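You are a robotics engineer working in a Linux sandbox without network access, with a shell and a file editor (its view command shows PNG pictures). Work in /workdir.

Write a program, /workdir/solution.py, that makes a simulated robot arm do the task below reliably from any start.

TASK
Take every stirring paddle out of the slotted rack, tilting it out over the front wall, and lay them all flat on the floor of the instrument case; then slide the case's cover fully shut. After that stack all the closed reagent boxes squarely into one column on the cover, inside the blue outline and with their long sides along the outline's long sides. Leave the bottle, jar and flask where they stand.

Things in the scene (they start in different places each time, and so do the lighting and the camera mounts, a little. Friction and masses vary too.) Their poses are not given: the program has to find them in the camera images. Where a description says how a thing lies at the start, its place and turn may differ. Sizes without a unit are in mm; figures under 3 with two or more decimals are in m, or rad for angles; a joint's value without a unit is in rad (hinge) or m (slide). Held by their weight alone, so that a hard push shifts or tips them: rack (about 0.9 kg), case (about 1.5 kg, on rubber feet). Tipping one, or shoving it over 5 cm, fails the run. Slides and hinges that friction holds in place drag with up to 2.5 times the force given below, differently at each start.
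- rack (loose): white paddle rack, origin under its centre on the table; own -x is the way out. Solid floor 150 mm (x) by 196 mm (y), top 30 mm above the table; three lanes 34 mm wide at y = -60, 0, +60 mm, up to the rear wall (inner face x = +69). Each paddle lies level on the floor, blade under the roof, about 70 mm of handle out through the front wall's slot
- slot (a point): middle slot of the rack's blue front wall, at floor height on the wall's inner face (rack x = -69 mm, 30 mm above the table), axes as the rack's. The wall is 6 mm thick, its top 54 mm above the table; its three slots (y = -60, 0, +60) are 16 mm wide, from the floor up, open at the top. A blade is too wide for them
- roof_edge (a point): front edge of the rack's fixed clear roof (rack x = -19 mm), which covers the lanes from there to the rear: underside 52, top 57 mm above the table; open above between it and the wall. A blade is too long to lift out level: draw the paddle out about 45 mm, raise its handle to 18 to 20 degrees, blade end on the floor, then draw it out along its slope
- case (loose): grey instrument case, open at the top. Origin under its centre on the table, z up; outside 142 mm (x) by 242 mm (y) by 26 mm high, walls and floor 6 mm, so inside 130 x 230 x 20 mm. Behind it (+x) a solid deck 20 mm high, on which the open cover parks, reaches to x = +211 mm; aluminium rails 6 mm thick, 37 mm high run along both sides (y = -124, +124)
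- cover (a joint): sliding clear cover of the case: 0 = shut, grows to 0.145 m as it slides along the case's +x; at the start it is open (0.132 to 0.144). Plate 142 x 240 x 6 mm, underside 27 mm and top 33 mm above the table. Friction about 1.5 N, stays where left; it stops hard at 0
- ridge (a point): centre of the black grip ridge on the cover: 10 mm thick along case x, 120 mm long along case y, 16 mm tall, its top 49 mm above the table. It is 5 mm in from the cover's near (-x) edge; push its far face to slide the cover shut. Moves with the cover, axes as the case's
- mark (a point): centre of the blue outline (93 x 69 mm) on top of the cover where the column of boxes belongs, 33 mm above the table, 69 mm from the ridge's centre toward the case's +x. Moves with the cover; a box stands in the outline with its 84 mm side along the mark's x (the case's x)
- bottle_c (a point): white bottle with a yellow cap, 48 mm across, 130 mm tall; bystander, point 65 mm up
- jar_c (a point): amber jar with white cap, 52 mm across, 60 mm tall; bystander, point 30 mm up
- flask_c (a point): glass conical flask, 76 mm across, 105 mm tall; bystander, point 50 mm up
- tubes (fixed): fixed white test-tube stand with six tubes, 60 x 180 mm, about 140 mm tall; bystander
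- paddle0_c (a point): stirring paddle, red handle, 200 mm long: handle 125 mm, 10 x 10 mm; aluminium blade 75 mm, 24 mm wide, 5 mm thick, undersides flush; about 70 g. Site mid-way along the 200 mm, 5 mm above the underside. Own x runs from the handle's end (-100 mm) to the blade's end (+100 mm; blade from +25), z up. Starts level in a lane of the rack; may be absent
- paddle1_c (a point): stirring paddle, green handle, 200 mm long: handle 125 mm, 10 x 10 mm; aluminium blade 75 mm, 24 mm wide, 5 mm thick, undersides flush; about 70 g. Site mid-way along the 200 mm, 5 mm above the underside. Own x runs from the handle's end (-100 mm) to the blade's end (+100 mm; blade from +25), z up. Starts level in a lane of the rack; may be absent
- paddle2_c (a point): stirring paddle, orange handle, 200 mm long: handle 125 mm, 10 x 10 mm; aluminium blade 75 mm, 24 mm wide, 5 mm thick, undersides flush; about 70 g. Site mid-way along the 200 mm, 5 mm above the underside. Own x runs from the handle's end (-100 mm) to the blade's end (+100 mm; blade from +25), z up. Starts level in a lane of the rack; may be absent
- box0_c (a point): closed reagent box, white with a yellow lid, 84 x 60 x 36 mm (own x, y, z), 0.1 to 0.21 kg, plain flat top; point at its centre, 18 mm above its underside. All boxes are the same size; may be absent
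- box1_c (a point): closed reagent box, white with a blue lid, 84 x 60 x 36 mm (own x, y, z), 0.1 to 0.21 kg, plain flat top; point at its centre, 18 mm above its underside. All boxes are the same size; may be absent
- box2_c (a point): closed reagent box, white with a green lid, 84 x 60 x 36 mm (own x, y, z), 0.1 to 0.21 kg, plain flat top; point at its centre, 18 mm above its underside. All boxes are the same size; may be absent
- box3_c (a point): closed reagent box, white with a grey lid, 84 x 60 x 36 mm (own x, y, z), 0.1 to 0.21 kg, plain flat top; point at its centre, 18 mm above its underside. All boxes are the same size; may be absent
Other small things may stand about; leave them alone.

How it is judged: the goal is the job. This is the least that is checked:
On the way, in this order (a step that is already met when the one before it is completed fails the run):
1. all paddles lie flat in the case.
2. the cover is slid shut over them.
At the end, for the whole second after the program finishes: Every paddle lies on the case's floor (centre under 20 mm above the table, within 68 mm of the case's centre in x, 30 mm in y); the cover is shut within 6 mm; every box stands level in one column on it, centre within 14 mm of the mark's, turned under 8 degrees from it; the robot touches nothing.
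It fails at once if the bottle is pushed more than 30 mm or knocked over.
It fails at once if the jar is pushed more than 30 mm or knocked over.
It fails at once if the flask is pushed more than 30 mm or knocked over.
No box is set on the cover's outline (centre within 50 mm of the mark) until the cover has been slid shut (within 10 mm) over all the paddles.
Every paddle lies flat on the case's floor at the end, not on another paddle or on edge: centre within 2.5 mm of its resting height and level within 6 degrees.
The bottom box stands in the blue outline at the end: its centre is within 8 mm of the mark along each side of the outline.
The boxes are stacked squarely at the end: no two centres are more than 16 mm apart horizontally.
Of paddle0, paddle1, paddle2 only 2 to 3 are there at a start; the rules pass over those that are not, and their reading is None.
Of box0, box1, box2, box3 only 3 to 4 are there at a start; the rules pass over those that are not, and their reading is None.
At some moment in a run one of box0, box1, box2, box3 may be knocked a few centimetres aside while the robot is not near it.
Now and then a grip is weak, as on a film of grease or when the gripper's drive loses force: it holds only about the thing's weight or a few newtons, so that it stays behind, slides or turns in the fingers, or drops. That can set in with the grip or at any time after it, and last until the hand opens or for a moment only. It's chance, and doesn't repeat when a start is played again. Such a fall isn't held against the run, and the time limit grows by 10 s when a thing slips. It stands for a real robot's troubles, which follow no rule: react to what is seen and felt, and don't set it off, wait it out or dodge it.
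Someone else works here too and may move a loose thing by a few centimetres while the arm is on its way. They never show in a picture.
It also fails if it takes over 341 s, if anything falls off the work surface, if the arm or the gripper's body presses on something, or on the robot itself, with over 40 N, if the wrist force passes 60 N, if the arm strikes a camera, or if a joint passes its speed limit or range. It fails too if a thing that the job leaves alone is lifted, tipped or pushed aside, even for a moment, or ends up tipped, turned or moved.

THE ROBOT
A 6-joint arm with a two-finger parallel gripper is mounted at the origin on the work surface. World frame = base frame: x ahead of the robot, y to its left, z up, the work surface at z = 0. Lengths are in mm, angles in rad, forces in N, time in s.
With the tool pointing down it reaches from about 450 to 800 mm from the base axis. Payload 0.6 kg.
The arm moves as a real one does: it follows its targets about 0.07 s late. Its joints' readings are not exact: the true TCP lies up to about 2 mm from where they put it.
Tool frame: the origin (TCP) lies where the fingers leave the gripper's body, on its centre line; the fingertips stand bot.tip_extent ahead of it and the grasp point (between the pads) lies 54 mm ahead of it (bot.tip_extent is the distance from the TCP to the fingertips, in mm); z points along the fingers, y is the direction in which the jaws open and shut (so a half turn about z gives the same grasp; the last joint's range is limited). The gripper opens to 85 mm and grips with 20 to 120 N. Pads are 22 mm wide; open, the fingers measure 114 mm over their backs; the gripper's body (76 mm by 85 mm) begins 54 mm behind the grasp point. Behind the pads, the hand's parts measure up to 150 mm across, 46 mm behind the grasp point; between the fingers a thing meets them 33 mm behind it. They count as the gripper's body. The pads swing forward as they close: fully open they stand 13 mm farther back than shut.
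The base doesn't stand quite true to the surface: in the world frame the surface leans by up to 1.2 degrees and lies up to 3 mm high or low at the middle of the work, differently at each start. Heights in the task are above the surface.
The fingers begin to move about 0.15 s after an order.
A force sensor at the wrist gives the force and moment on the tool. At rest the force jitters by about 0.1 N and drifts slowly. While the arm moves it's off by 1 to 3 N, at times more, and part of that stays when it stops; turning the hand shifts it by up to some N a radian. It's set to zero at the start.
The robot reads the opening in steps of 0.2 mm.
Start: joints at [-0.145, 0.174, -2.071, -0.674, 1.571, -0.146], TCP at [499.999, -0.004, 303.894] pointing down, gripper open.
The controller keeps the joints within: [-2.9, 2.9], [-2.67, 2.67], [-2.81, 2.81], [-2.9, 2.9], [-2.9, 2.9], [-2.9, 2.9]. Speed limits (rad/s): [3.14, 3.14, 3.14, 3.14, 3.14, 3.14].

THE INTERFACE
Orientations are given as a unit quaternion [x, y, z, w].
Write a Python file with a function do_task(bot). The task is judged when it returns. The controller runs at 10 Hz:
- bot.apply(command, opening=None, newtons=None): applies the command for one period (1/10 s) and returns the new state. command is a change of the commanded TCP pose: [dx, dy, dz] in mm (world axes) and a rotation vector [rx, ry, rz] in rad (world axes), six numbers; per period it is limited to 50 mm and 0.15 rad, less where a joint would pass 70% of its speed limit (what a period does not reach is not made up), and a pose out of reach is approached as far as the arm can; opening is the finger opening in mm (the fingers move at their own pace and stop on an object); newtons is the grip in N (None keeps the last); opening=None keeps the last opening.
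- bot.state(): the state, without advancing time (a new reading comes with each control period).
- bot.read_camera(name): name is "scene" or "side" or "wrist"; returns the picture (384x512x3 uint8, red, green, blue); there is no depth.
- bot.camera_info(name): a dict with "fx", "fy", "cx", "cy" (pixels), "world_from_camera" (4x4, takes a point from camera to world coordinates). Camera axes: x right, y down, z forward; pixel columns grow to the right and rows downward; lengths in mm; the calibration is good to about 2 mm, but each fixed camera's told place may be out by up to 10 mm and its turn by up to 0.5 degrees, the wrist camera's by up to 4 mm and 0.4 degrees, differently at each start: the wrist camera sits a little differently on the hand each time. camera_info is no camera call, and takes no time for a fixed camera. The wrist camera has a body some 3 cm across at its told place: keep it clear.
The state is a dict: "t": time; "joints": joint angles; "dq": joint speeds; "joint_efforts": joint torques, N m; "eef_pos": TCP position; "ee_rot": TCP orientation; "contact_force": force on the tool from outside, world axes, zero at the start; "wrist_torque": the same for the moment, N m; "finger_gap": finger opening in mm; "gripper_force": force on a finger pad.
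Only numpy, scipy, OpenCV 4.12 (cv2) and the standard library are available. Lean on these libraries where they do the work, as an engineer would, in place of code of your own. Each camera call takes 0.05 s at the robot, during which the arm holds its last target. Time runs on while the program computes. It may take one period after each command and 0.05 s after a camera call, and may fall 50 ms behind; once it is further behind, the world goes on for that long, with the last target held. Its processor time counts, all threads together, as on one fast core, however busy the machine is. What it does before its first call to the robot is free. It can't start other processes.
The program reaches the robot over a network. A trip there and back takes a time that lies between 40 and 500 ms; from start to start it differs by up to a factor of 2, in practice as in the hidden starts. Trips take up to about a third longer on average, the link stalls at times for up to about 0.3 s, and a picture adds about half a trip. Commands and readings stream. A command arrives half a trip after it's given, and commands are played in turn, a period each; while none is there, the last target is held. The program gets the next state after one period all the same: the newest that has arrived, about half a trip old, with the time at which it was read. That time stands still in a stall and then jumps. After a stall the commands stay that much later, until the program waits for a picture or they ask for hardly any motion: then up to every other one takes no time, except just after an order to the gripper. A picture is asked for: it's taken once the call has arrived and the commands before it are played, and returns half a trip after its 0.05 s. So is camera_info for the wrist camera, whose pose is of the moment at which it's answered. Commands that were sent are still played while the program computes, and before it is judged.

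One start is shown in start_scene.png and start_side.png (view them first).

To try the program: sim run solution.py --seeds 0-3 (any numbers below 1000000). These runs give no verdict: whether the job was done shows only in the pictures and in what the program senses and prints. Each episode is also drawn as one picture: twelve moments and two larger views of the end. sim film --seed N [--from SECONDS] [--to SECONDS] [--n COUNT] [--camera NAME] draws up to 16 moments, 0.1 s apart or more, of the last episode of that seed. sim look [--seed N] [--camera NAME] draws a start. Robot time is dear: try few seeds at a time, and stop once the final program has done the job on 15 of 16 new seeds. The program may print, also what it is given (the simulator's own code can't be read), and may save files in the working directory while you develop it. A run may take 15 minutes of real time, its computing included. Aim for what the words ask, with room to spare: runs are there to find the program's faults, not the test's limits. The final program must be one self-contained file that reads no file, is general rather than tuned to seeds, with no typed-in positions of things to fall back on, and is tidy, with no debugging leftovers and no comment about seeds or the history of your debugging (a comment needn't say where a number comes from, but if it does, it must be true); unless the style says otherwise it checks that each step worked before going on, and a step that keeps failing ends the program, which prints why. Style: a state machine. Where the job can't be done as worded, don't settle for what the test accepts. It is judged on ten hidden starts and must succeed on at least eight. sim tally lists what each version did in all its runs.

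View /workdir/start_scene.png

View /workdir/start_side.png

```bash
cd /workdir; ls -la; sim --help; sim run --help; sim look --help; sim film --help; nproc; python3 -c "import scipy,numpy,cv2;print(scipy.__version__,numpy.__version__,cv2.__version__)"; pip list 2>/dev/null
```

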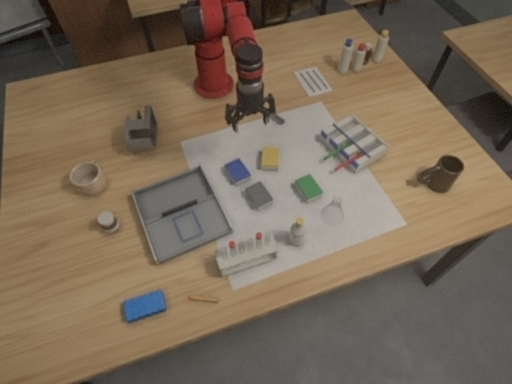

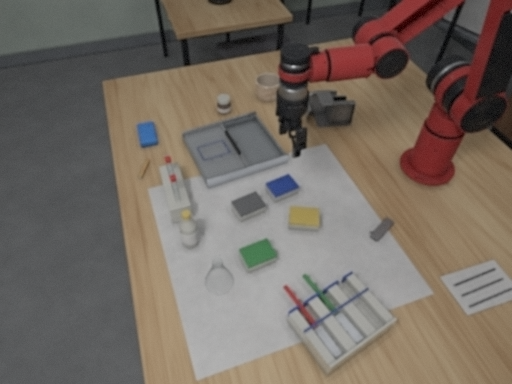

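```text
total 504
drwxr-xr-x  3 agent agent   4096 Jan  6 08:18 .
drwxr-xr-x 23 root  root    4096 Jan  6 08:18 ..
drwxr-xr-x  2 agent agent   4096 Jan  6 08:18 pics
-rw-r--r--  1 agent agent 249341 Jan  1  1970 start_scene.png
-rw-r--r--  1 agent agent 249939 Jan  1  1970 start_side.png
usage: sim [-h] {run,look,film,tally} ...

positional arguments:
  {run,look,film,tally}

options:
  -h, --help            show this help message and exit
usage: sim run [-h] [--seeds SEEDS] [--film] program

positional arguments:
  program

options:
  -h, --help     show this help message and exit
  --seeds SEEDS
  --film
usage: sim look [-h] [--seed SEED] [--camera CAMERA]

options:
  -h, --help       show this help message and exit
  --seed SEED
  --camera CAMERA
usage: sim film [-h] [--seed SEED] [--from START] [--to STOP] [--n N]
                [--camera CAMERA]

options:
  -h, --help       show this help message and exit
  --seed SEED
  --from START
  --to STOP
  --n N
  --camera CAMERA
4
1.16.1 2.3.5 4.12.0
```

```bash
cd /workdir; for s in 0 1 2 3 4 5 6 7; do sim look --seed $s; done; sim look --seed 0 --camera wrist; ls pics; sim tally
```

```text
picture: /workdir/pics/look_1.png
picture: /workdir/pics/look_2.png
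picture: /workdir/pics/look_3.png
picture: /workdir/pics/look_4.png
picture: /workdir/pics/look_5.png
picture: /workdir/pics/look_6.png
picture: /workdir/pics/look_7.png
picture: /workdir/pics/look_8.png
picture: /workdir/pics/look_9.png
look_1.png
look_2.png
look_3.png
look_4.png
look_5.png
look_6.png
look_7.png
look_8.png
look_9.png
no runs yet
```

```bash
cd /workdir; python3 -c "
import cv2,numpy as np
I=[cv2.imread(f'pics/look_{i}.png') for i in range(1,10)]
print([i.shape for i in I])
cv2.imwrite('m.png',np.vstack([np.hstack(I[i:i+3]) for i in (0,3,6)])) if len({i.shape for i in I})==1 else 0
"
```

View /workdir/m.png

```text
[(384, 512, 3), (384, 512, 3), (384, 512, 3), (384, 512, 3), (384, 512, 3), (384, 512, 3), (384, 512, 3), (384, 512, 3), (384, 512, 3)]
```

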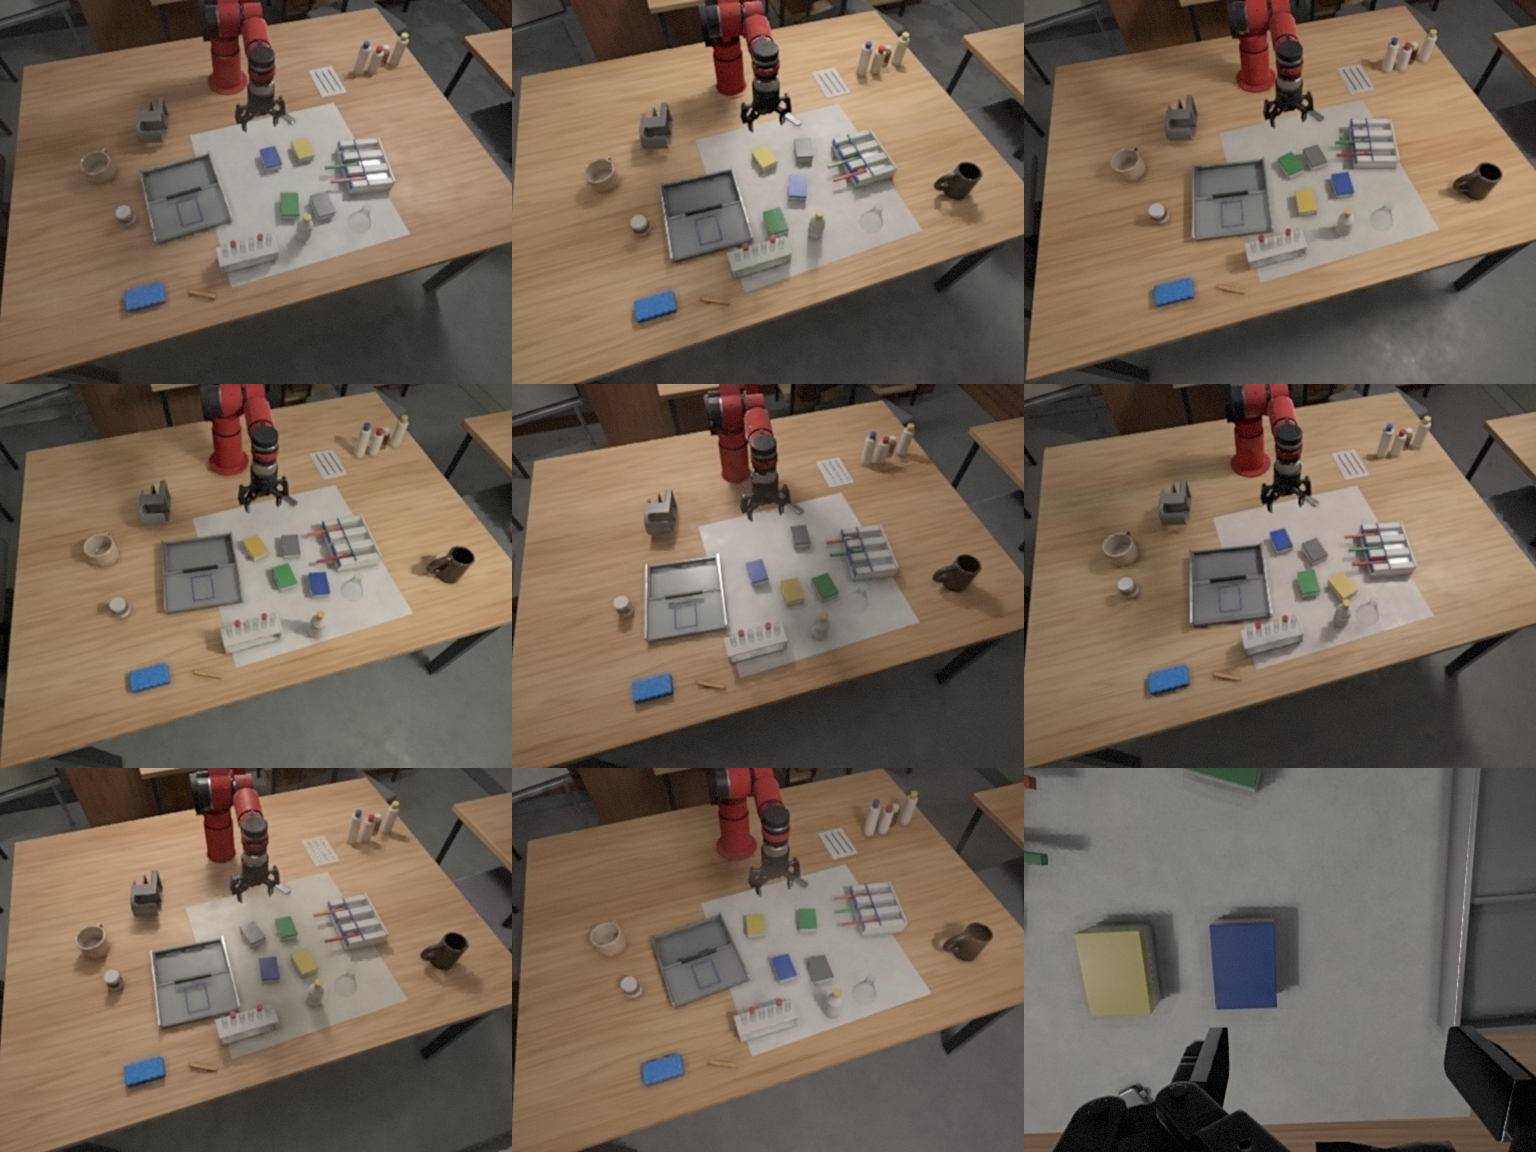

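```bash
cd /workdir; mkdir -p d; cat > probe.py <<'E'
import numpy as np, cv2, pickle, time
from scipy.spatial.transform import Rotation as R
np.set_printoptions(precision=3,suppress=True,linewidth=160)
def do_task(bot):
    print([a for a in dir(bot) if not a.startswith('_')], bot.tip_extent)
    s=bot.state(); print(s)
    D=[]
    for n in ('scene','side','wrist'):
        im=bot.read_camera(n); print(bot.state()['t']); ci=bot.camera_info(n); print(n,ci,bot.state()['t']); D.append((n,im,ci,bot.state()))
    cp=np.array(s['eef_pos']); R0=R.from_quat(s['ee_rot']); cr=R0
    T=np.eye(4);T[:3,:3]=R0.as_matrix();T[:3,3]=cp
    print(np.linalg.inv(T)@np.array(ci['world_from_camera']))
    def go(p,yaw,op=None):
        nonlocal cp,cr
        r=R.from_euler('z',yaw)*R0
        d=np.array(p)-cp; w=(r*cr.inv()).as_rotvec()
        n=int(max(np.linalg.norm(d)/20,np.linalg.norm(w)/.08,3)*1.5)
        u=np.diff((1-np.cos(np.linspace(0,np.pi,n+1)))/2)
        for k in u:
            s=bot.apply(list(d*k)+list(w*k),op); print(round(s['t'],2),np.array(s['eef_pos']),np.array(s['contact_force']),s['finger_gap'])
        cp=np.array(p,float);cr=r
        for k in range(6):
            s=bot.apply([0]*6); print(' ',round(s['t'],2),np.array(s['eef_pos']),np.array(s['contact_force']),s['finger_gap'])
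        im=bot.read_camera('wrist');t=bot.state()['t'];ci=bot.camera_info('wrist');D.append(('wrist',im,ci,bot.state()));print('img',t,bot.state()['t'],np.array(bot.state()['joints']))
    go([520,0,400],0)
    go([520,-250,400],0)
    go([520,-250,280],0)
    go([520,250,400],0)
    go([500,280,260],0)
    go([500,260,260],np.pi/2,30)
    go([500,260,260],-np.pi/2,0)
    pickle.dump(D,open('d/probe.pkl','wb'))
E
sim run probe.py --seeds 0
```

```text
seed 0: ran (25.25 s)
  peaks (forces smoothed over 0.04 s; joint_speed as a share of its limit): {'wrist_N': 1.27, 'joint_speed': 0.28}
  printed:
    ['Unreachable', 'apply', 'camera_info', 'read_camera', 'state', 'tip_extent'] 72.6
    {'t': 0.0, 'joints': array([-0.145,  0.174, -2.08 , -0.669,  1.571, -0.146]), 'dq': array([ 0.002, -0.001, -0.002, -0.   , -0.   , -0.   ]), 'joint_efforts': array([ -0.287, -24.173,  15.781,  -4.703,  -0.019,   0.017]), 'eef_pos': array([496.046,   0.634, 298.816]), 'ee_rot': array([ 1.   ,  0.   , -0.007, -0.001]), 'contact_force': array([0., 0., 0.]), 'wrist_torque': array([-0.   , -0.001,  0.   ]), 'gripper_force': 0.0, 'finger_gap': 85.444}
    0.1333
    scene {'fx': 360.1788825515101, 'fy': 360.1788825515101, 'cx': 256.3485541147772, 'cy': 193.74112223974603, 'world_from_camera': array([[   0.269,    0.818,   -0.509, 1209.789],
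           [   0.963,   -0.219,    0.157, -223.613],
           [   0.017,   -0.532,   -0.847, 1069.937],
           [   0.   ,    0.   ,    0.   ,    1.   ]])} 0.1333
    0.3667
    side {'fx': 398.24349925472967, 'fy': 398.24349925472967, 'cx': 245.73878292455538, 'cy': 190.77318171449087, 'world_from_camera': array([[ -0.965,   0.181,  -0.19 , 841.15 ],
           [  0.261,   0.723,  -0.64 , 675.323],
           [  0.022,  -0.667,  -0.745, 915.62 ],
           [  0.   ,   0.   ,   0.   ,   1.   ]])} 0.3667
    0.5417
    wrist {'fx': 365.0303843624027, 'fy': 365.0303843624027, 'cx': 251.66865800997056, 'cy': 190.96181246340308, 'world_from_camera': array([[  0.001,  -0.956,  -0.294, 567.895],
           [ -1.   ,  -0.001,   0.002,  23.284],
           [ -0.002,   0.294,  -0.956, 366.984],
           [  0.   ,   0.   ,   0.   ,   1.   ]])} 0.6333
    [[  0.     -0.96   -0.281  70.87 ]
     [  1.      0.      0.    -22.788]
     [  0.     -0.281   0.96  -69.14 ]
     [  0.      0.      0.      1.   ]]
    0.72 [496.039   0.635 298.802] [-0.081 -0.106 -0.018] 85.444
    0.83 [496.278   0.609 300.398] [-1.107  0.011 -1.231] 85.444
    0.93 [499.549   0.095 309.095] [-0.241 -0.175 -1.832] 85.444
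    1.03 [503.187  -0.052 324.131] [-0.198  0.604 -0.658] 85.444
    1.12 [508.31   -0.279 344.253] [-0.211  0.533 -0.196] 85.444
    1.23 [514.352  -0.482 368.928] [0.034 0.286 0.154] 85.444
    1.32 [518.339  -0.653 385.503] [-0.722  0.109  0.264] 85.444
      1.42 [521.642  -0.772 399.074] [-0.025  0.15   0.581] 85.444
      1.52 [522.795  -0.743 403.493] [0.264 0.27  0.293] 85.444
      1.63 [522.69   -0.625 403.325] [-0.159  0.078 -0.343] 85.444
      1.73 [523.002  -0.602 404.034] [-0.12   0.317 -0.323] 85.444
      1.83 [523.34   -0.594 404.569] [ 0.045  0.089 -0.325] 85.444
      1.93 [523.504  -0.593 404.592] [ 0.163  0.172 -0.299] 85.444
    img 2.1333 2.225 [-0.14   0.098 -1.76  -0.287  1.571 -0.141]
    2.33 [523.875  -0.621 404.97 ] [-0.079  0.226 -0.496] 85.444
    2.41 [523.9    -0.692 405.   ] [ 0.02   0.612 -0.597] 85.444
    2.52 [523.912  -4.188 405.074] [-0.463  0.427 -0.114] 85.444
    2.62 [523.964 -10.859 405.1  ] [-0.103  0.733 -0.2  ] 85.444
    2.73 [523.995 -22.645 405.061] [ 0.216  1.331 -0.89 ] 85.444
    2.83 [524.073 -35.528 405.173] [-0.22   0.783  0.107] 85.444
    2.92 [524.156 -52.06  405.258] [ 0.699  0.356 -0.304] 85.444
    3.02 [524.256 -70.721 405.395] [-0.031 -0.293  0.79 ] 85.444
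    3.12 [524.236 -91.034 405.373] [ 0.002  0.361 -0.402] 85.444
    3.23 [ 524.201 -112.412  405.3  ] [-0.094 -0.563  0.292] 85.444
    3.33 [ 524.166 -134.226  405.233] [ 0.653 -0.641 -0.361] 85.444
    3.42 [ 524.114 -155.802  405.128] [-0.463 -0.114  0.282] 85.444
    3.52 [ 524.052 -176.496  405.008] [ 0.334 -0.001 -0.609] 85.444
    3.62 [ 523.986 -195.667  404.878] [-0.473 -0.509 -0.897] 85.444
    3.73 [ 523.913 -212.532  404.742] [-0.755 -0.352 -0.142] 85.444
    3.8 [ 523.935 -223.44   404.77 ] [ 0.149 -0.592  0.252] 85.444
    3.92 [ 523.934 -237.014  404.808] [-0.054 -0.178 -0.605] 85.444
    4.03 [ 523.925 -245.543  404.834] [-0.354  0.133 -0.111] 85.444
      4.12 [ 523.928 -249.674  404.892] [-0.1   -0.798 -0.216] 85.444
      4.22 [ 524.005 -250.528  405.017] [ 0.018 -0.026 -0.153] 85.444
      4.33 [ 524.062 -250.397  405.064] [-0.078  0.297 -0.328] 85.444
      4.42 [ 524.05  -250.401  405.017] [-0.137  0.286 -0.369] 85.444
      4.53 [ 524.027 -250.475  405.052] [-0.09   0.168 -0.186] 85.444
      4.62 [ 524.047 -250.423  405.041] [-0.106  0.044 -0.218] 85.444
    img 4.8083 4.9167 [-0.571  0.254 -1.569 -0.252  1.571 -0.572]
    5.02 [ 523.943 -250.594  405.021] [-0.194  0.063 -0.23 ] 85.444
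    5.12 [ 524.23  -250.784  404.857] [-0.402  0.052  0.423] 85.444
    5.22 [ 524.643 -251.036  399.531] [ 0.582 -0.497  1.627] 85.444
    5.33 [ 524.255 -250.806  384.808] [-0.288  0.123 -0.257] 85.444
    5.42 [ 524.482 -250.922  369.31 ] [-0.343  0.402 -0.099] 85.444
    5.52 [ 524.259 -250.776  348.336] [-0.606 -0.589  0.883] 85.444
    5.6 [ 524.101 -250.722  330.739] [-0.326  0.357  0.101] 85.444
    5.71 [ 523.927 -250.606  309.873] [ 0.334 -0.638 -0.073] 85.444
    5.82 [ 523.707 -250.484  293.873] [-0.178 -0.171 -0.74 ] 85.444
      5.92 [ 523.557 -250.418  285.512] [-0.074 -0.238 -1.006] 85.444
      6.02 [ 524.008 -250.701  284.624] [-0.234  0.333 -0.328] 85.444
      6.11 [ 524.365 -250.886  285.374] [-0.004  0.265  0.239] 85.444
      6.22 [ 524.169 -250.779  284.983] [-0.123 -0.113 -0.103] 85.444
      6.31 [ 524.183 -250.798  285.193] [-0.247  0.1   -0.254] 85.444
      6.42 [ 524.078 -250.709  285.086] [-0.01   0.222 -0.231] 85.444
    img 6.6083 6.7 [-0.571  0.403 -1.822 -0.654  1.571 -0.572]
    6.81 [ 523.98  -250.658  285.111] [ 0.011  0.127 -0.145] 85.444
    6.9 [ 523.82  -250.572  285.138] [-0.21   0.14   0.208] 85.444
    7.0 [ 523.633 -249.654  285.497] [-0.322 -0.141 -0.192] 85.444
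    7.09 [ 523.785 -246.672  286.306] [-0.442  0.083  0.03 ] 85.444
    7.2 [ 523.897 -241.212  287.647] [-0.206  0.041 -0.166] 85.444
    7.3 [ 523.913 -234.464  289.126] [-0.172 -0.495 -0.402] 85.444
    7.39 [ 523.96  -226.974  290.928] [-0.269  0.001  0.545] 85.444
    7.5 [ 523.972 -216.501  293.427] [-0.154  0.033  0.101] 85.444
    7.6 [ 523.978 -205.334  296.104] [ 0.001 -0.06  -0.491] 85.444
    7.7 [ 523.985 -192.793  299.124] [-0.192  0.123 -0.642] 85.444
    7.78 [ 523.986 -181.34   301.868] [ 0.14   0.331 -0.36 ] 85.444
    7.89 [ 523.985 -165.187  305.753] [0.326 0.289 0.155] 85.444
    8.01 [ 523.994 -146.304  310.271] [-0.35  -0.474 -0.35 ] 85.444
    8.1 [ 523.992 -130.523  314.054] [ 0.018 -0.047  0.168] 85.444
    8.2 [ 523.97  -112.461  318.402] [-0.714  0.231  0.155] 85.444
    8.3 [523.94  -93.635 322.96 ] [ 0.36  -0.343 -0.081] 85.444
    8.4 [523.904 -74.166 327.669] [-0.074 -0.271  0.579] 85.444
    8.5 [523.445 -54.094 331.903] [-0.123  0.197 -0.126] 85.444
    8.6 [523.166 -33.741 336.345] [ 0.25  -0.651 -0.613] 85.444
    8.69 [523.211 -14.924 341.058] [-0.222 -0.284 -0.09 ] 85.444
    8.81 [523.145   9.14  346.768] [ 0.195  0.181 -0.582] 85.444
    8.9 [523.105  27.992 351.288] [ 0.002 -0.636 -0.325] 85.444
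    8.97 [523.043  43.296 354.94 ] [-0.164 -0.717  0.633] 85.444
    9.1 [522.999  68.427 360.932] [-0.398 -0.106 -0.285] 85.444
    9.19 [522.828  86.411 365.886] [ 0.044 -0.766 -0.147] 85.444
    9.3 [522.844 106.994 371.226] [-0.286 -0.116 -0.425] 85.444
    9.4 [522.742 125.229 375.414] [-0.889 -0.075  0.599] 85.444
    9.45 [522.731 134.022 377.524] [0.071 0.063 0.477] 85.444
    9.6 [522.722 159.057 383.454] [ 0.613 -0.459  0.777] 85.444
    9.69 [523.1   173.136 386.865] [ 0.242  0.021 -0.121] 85.444
    9.8 [523.482 188.467 390.4  ] [-0.022  0.34   0.199] 85.444
    9.9 [523.698 201.279 393.353] [-0.619  0.531 -0.223] 85.444
    10.0 [523.825 212.734 396.075] [-0.247  0.723 -0.47 ] 85.444
    10.1 [523.892 222.73  398.469] [0.269 0.267 0.185] 85.444
    10.2 [523.927 231.208 400.521] [-0.473  0.447 -0.451] 85.444
    10.3 [523.943 238.101 402.201] [-0.025  0.025  0.22 ] 85.444
    10.4 [523.947 243.364 403.489] [-0.304  0.537  0.025] 85.444
    10.5 [523.946 246.954 404.382] [-0.127  0.251  0.187] 85.444
      10.6 [523.951 248.842 404.869] [0.046 0.167 0.13 ] 85.444
      10.7 [523.966 249.273 404.994] [0.103 0.039 0.03 ] 85.444
      10.8 [523.985 249.214 404.977] [-0.085 -0.093 -0.028] 85.444
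      10.9 [523.983 249.228 404.987] [0.033 0.018 0.15 ] 85.444
      10.99 [523.968 249.246 404.978] [-0.079  0.149 -0.091] 85.444
      11.11 [523.98  249.234 404.99 ] [-0.137 -0.012 -0.048] 85.444
    img 11.3 11.3833 [ 0.319  0.253 -1.571 -0.253  1.571  0.318]
    11.48 [523.968 249.357 405.074] [-0.205  0.035 -0.238] 85.444
    11.58 [524.133 249.792 404.744] [0.026 0.052 0.492] 85.444
    11.68 [523.645 250.918 400.015] [ 0.279 -0.742  1.744] 85.444
    11.78 [521.802 253.529 387.492] [ 0.451 -0.665  0.801] 85.444
    11.88 [519.293 257.171 370.013] [-0.165 -0.746  0.114] 85.444
    11.97 [516.611 261.191 351.302] [ 0.227 -0.56   0.099] 85.444
    12.08 [513.101 266.238 327.328] [ 0.328  0.33  -0.246] 85.444
    12.18 [509.928 270.703 305.948] [ 0.246  0.176 -0.158] 85.444
    12.28 [507.131 274.542 287.358] [-0.156  0.325 -0.94 ] 85.444
    12.38 [505.004 277.404 273.403] [-0.708  0.35  -1.204] 85.444
      12.48 [503.771 278.992 265.504] [-0.272  0.502 -0.878] 85.444
      12.57 [503.982 279.507 264.585] [-0.004  0.448 -0.299] 85.444
      12.68 [504.357 279.6   265.265] [-0.156 -0.045  0.089] 85.444
      12.78 [504.17  279.523 264.971] [-0.146  0.202  0.026] 85.444
      12.86 [504.191 279.555 265.178] [-0.001  0.133 -0.041] 85.444
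      12.99 [504.039 279.49  265.097] [ 0.09  -0.023  0.105] 85.444
    img 13.1667 13.2667 [ 0.38   0.43  -1.869 -0.728  1.571  0.379]
    13.37 [503.95 279.45 265.12] [0.023 0.048 0.053] 85.444
    13.46 [503.928 279.447 265.116] [-0.086  0.115  0.091] 85.444
    13.57 [503.875 279.421 265.121] [-0.264  0.13  -0.062] 78.72
    13.67 [503.788 279.262 265.036] [-0.003  0.102 -0.105] 65.108
    13.77 [503.821 278.835 265.01 ] [-0.185  0.087  0.177] 50.348000000000006
    13.88 [503.877 278.304 265.059] [-0.479  0.475 -0.016] 33.456
    13.97 [503.866 277.747 265.038] [-0.794  0.202  0.877] 30.012
    14.07 [503.88  277.153 265.062] [-0.213  0.493  0.271] 30.012
    14.18 [503.882 276.357 265.072] [-0.404  0.411  0.199] 30.012
    14.28 [503.881 275.532 265.069] [-0.289 -0.152 -0.177] 30.012
    14.37 [503.887 274.718 265.079] [-0.453  0.172 -0.011] 30.012
    14.47 [503.889 273.691 265.09 ] [-0.297  0.17   0.06 ] 30.012
    14.57 [503.887 272.776 265.093] [-0.337 -0.217  0.116] 30.012
    14.68 [503.89  271.734 265.102] [-0.394  0.303 -0.242] 30.012
    14.78 [503.896 270.669 265.11 ] [-0.253  0.019  0.553] 30.012
    14.87 [503.896 269.679 265.113] [-0.825 -0.26  -0.627] 30.012
    14.97 [503.902 268.504 265.125] [-0.878  0.308 -0.173] 30.012
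    15.07 [503.902 267.522 265.133] [-0.785  0.174  0.285] 30.012
    15.18 [503.902 266.391 265.143] [-0.648  0.242  0.152] 30.012
    15.28 [503.903 265.38  265.144] [-0.534 -0.101 -0.259] 30.012
    15.37 [503.909 264.491 265.154] [-0.602 -0.436 -0.257] 30.012
    15.47 [503.907 263.511 265.156] [-0.858 -0.295 -0.007] 30.012
    15.57 [503.91  262.743 265.168] [-0.396 -0.463 -0.051] 30.012
    15.68 [503.913 261.918 265.174] [-0.226 -0.229 -0.149] 30.012
    15.77 [503.914 261.301 265.178] [-0.654 -0.269 -0.157] 30.012
    15.86 [503.915 260.764 265.182] [-0.76  -0.071 -0.197] 30.012
    15.97 [503.914 260.246 265.183] [-0.644 -0.033 -0.249] 30.012
    16.05 [503.916 259.925 265.188] [-0.805 -0.56  -0.032] 30.012
    16.18 [503.932 259.557 265.148] [-0.752 -0.487 -0.027] 30.012
      16.27 [503.941 259.419 265.115] [-0.783 -0.399  0.1  ] 30.012
      16.38 [503.947 259.376 265.103] [-1.095 -0.444  0.045] 30.012
      16.4 [503.948 259.373 265.101] [-1.125 -0.416  0.082] 30.012
      16.57 [503.955 259.368 265.111] [-0.976 -0.301  0.048] 30.012
      16.68 [503.955 259.366 265.11 ] [-0.942 -0.312  0.125] 30.012
      16.77 [503.957 259.363 265.108] [-1.018 -0.397  0.048] 30.012
    img 17.025 17.1083 [ 0.347  0.409 -1.904 -0.742  1.571 -1.225]
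    17.23 [503.961 259.355 265.109] [-0.935 -0.396  0.078] 30.012
    17.33 [503.964 259.356 265.111] [-0.932 -0.316 -0.023] 30.012
    17.44 [503.965 259.36  265.113] [-0.959 -0.627 -0.226] 21.648
    17.52 [503.956 259.359 265.102] [-0.936 -0.476 -0.425] 10.496
    17.63 [503.966 259.355 265.113] [-0.925 -0.117 -0.574] 0.0
    17.73 [503.963 259.355 265.108] [-1.088 -0.053 -0.229] 0.0
    17.82 [503.958 259.359 265.106] [-0.694 -0.164  0.042] 0.0
    17.93 [503.964 259.357 265.112] [-0.697 -0.074  0.251] 0.0
    18.02 [503.961 259.354 265.105] [-0.739 -0.299 -0.02 ] 0.0
    18.12 [503.961 259.358 265.114] [-0.789 -0.148 -0.224] 0.0
    18.23 [503.957 259.355 265.104] [-1.123 -0.771 -0.251] 0.0
    18.34 [503.963 259.356 265.106] [-0.813 -0.451  0.111] 0.0
    18.38 [503.961 259.355 265.107] [-0.575  0.037  0.455] 0.0
    18.53 [503.962 259.356 265.112] [-0.872 -0.13   0.435] 0.0
    18.62 [503.959 259.36  265.109] [-1.135  0.578 -0.599] 0.0
    18.73 [503.96  259.353 265.105] [-0.857  0.004 -0.184] 0.0
    18.83 [503.961 259.358 265.11 ] [-0.777  0.604 -0.016] 0.0
    18.93 [503.959 259.358 265.109] [-0.427  0.261 -0.413] 0.0
    19.02 [503.958 259.361 265.107] [-0.581 -0.394 -0.317] 0.0
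    19.13 [503.964 259.355 265.111] [-0.817 -0.296 -0.121] 0.0
    19.23 [503.958 259.36  265.105] [-1.108  0.319  0.148] 0.0
    19.31 [503.965 259.355 265.112] [-1.133 -0.077 -0.236] 0.0
    19.43 [503.957 259.36  265.105] [-0.395  0.264 -0.27 ] 0.0
    19.53 [503.963 259.358 265.11 ] [-0.451  0.091  0.03 ] 0.0
    19.63 [503.963 259.353 265.114] [-0.638  0.641  0.044] 0.0
    19.72 [503.961 259.358 265.112] [-0.722  0.048 -0.04 ] 0.0
    19.84 [503.963 259.357 265.11 ] [-0.697 -0.063 -0.529] 0.0
    19.93 [503.962 259.355 265.108] [-0.411  0.106 -0.097] 0.0
    20.04 [503.963 259.356 265.105] [-0.518  0.146  0.001] 0.0
    20.13 [503.961 259.356 265.104] [ 0.147 -0.188 -0.088] 0.0
    20.23 [503.96  259.356 265.107] [-0.502 -0.077 -0.358] 0.0
    20.33 [503.965 259.357 265.115] [ 0.132 -0.01  -0.145] 0.0
    20.43 [503.961 259.357 265.109] [ 0.211  0.266 -0.154] 0.0
    20.53 [503.961 259.354 265.108] [ 0.028 -0.082  0.139] 0.0
    20.62 [503.963 259.355 265.112] [ 0.347 -0.167 -0.523] 0.0
    20.74 [503.96  259.357 265.105] [-0.412 -0.071 -0.509] 0.0
    20.83 [503.96  259.358 265.108] [ 0.124 -0.147  0.229] 0.0
    20.92 [503.959 259.356 265.105] [-0.151 -0.213 -0.668] 0.0
    21.03 [503.959 259.356 265.106] [ 0.064  0.033 -0.221] 0.0
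    21.12 [503.961 259.355 265.109] [ 0.626  0.141 -0.131] 0.0
    21.21 [503.964 259.354 265.11 ] [ 0.504 -0.303  0.449] 0.0
    21.33 [503.963 259.355 265.113] [ 0.698 -0.068  0.093] 0.0
    21.43 [503.962 259.356 265.11 ] [ 0.243  0.174 -0.156] 0.0
    21.53 [503.961 259.357 265.107] [-0.154  0.003  0.008] 0.0
    21.63 [503.958 259.358 265.108] [ 0.476 -0.112 -0.352] 0.0
    21.73 [503.958 259.358 265.107] [ 0.555  0.058 -0.022] 0.0
    21.83 [503.962 259.353 265.109] [ 0.805 -0.08   0.214] 0.0
    21.92 [503.962 259.354 265.106] [ 0.338 -0.139  0.577] 0.0
    22.02 [503.964 259.353 265.108] [ 0.266 -0.228  0.042] 0.0
    22.13 [503.96  259.358 265.111] [ 0.42  -0.497 -0.178] 0.0
    22.15 [503.959 259.359 265.104] [ 0.423 -0.283 -0.329] 0.0
    22.15 [503.959 259.359 265.104] [ 0.423 -0.283 -0.329] 0.0
    22.43 [503.961 259.354 265.105] [ 0.638 -0.229  0.082] 0.0
    22.53 [503.958 259.357 265.105] [ 0.449 -0.363 -0.025] 0.0
    22.62 [503.963 259.358 265.108] [ 0.1   -0.695 -0.152] 0.0
    22.74 [503.96  259.356 265.106] [ 0.393 -0.489  0.16 ] 0.0
    22.82 [503.961 259.354 265.103] [ 0.554  0.116 -0.145] 0.0
    22.93 [503.944 259.344 265.094] [ 0.183 -0.077  0.018] 0.0
      23.02 [503.903 259.333 265.026] [ 0.172 -0.552  0.168] 0.0
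      23.13 [503.928 259.36  265.075] [ 0.518 -0.629  0.073] 0.0
      23.24 [503.927 259.359 265.073] [ 0.224 -0.591  0.017] 0.0
      23.33 [503.923 259.363 265.07 ] [ 0.266 -0.441 -0.05 ] 0.0
      23.43 [503.928 259.36  265.078] [ 0.297 -0.458 -0.044] 0.0
      23.52 [503.929 259.36  265.078] [ 0.197 -0.382 -0.037] 0.0
    img 23.7833 23.9083 [ 0.347  0.409 -1.904 -0.742  1.571  1.917]
seed 0 drawn, picture: /workdir/pics/film_1_0.png
1 run
```

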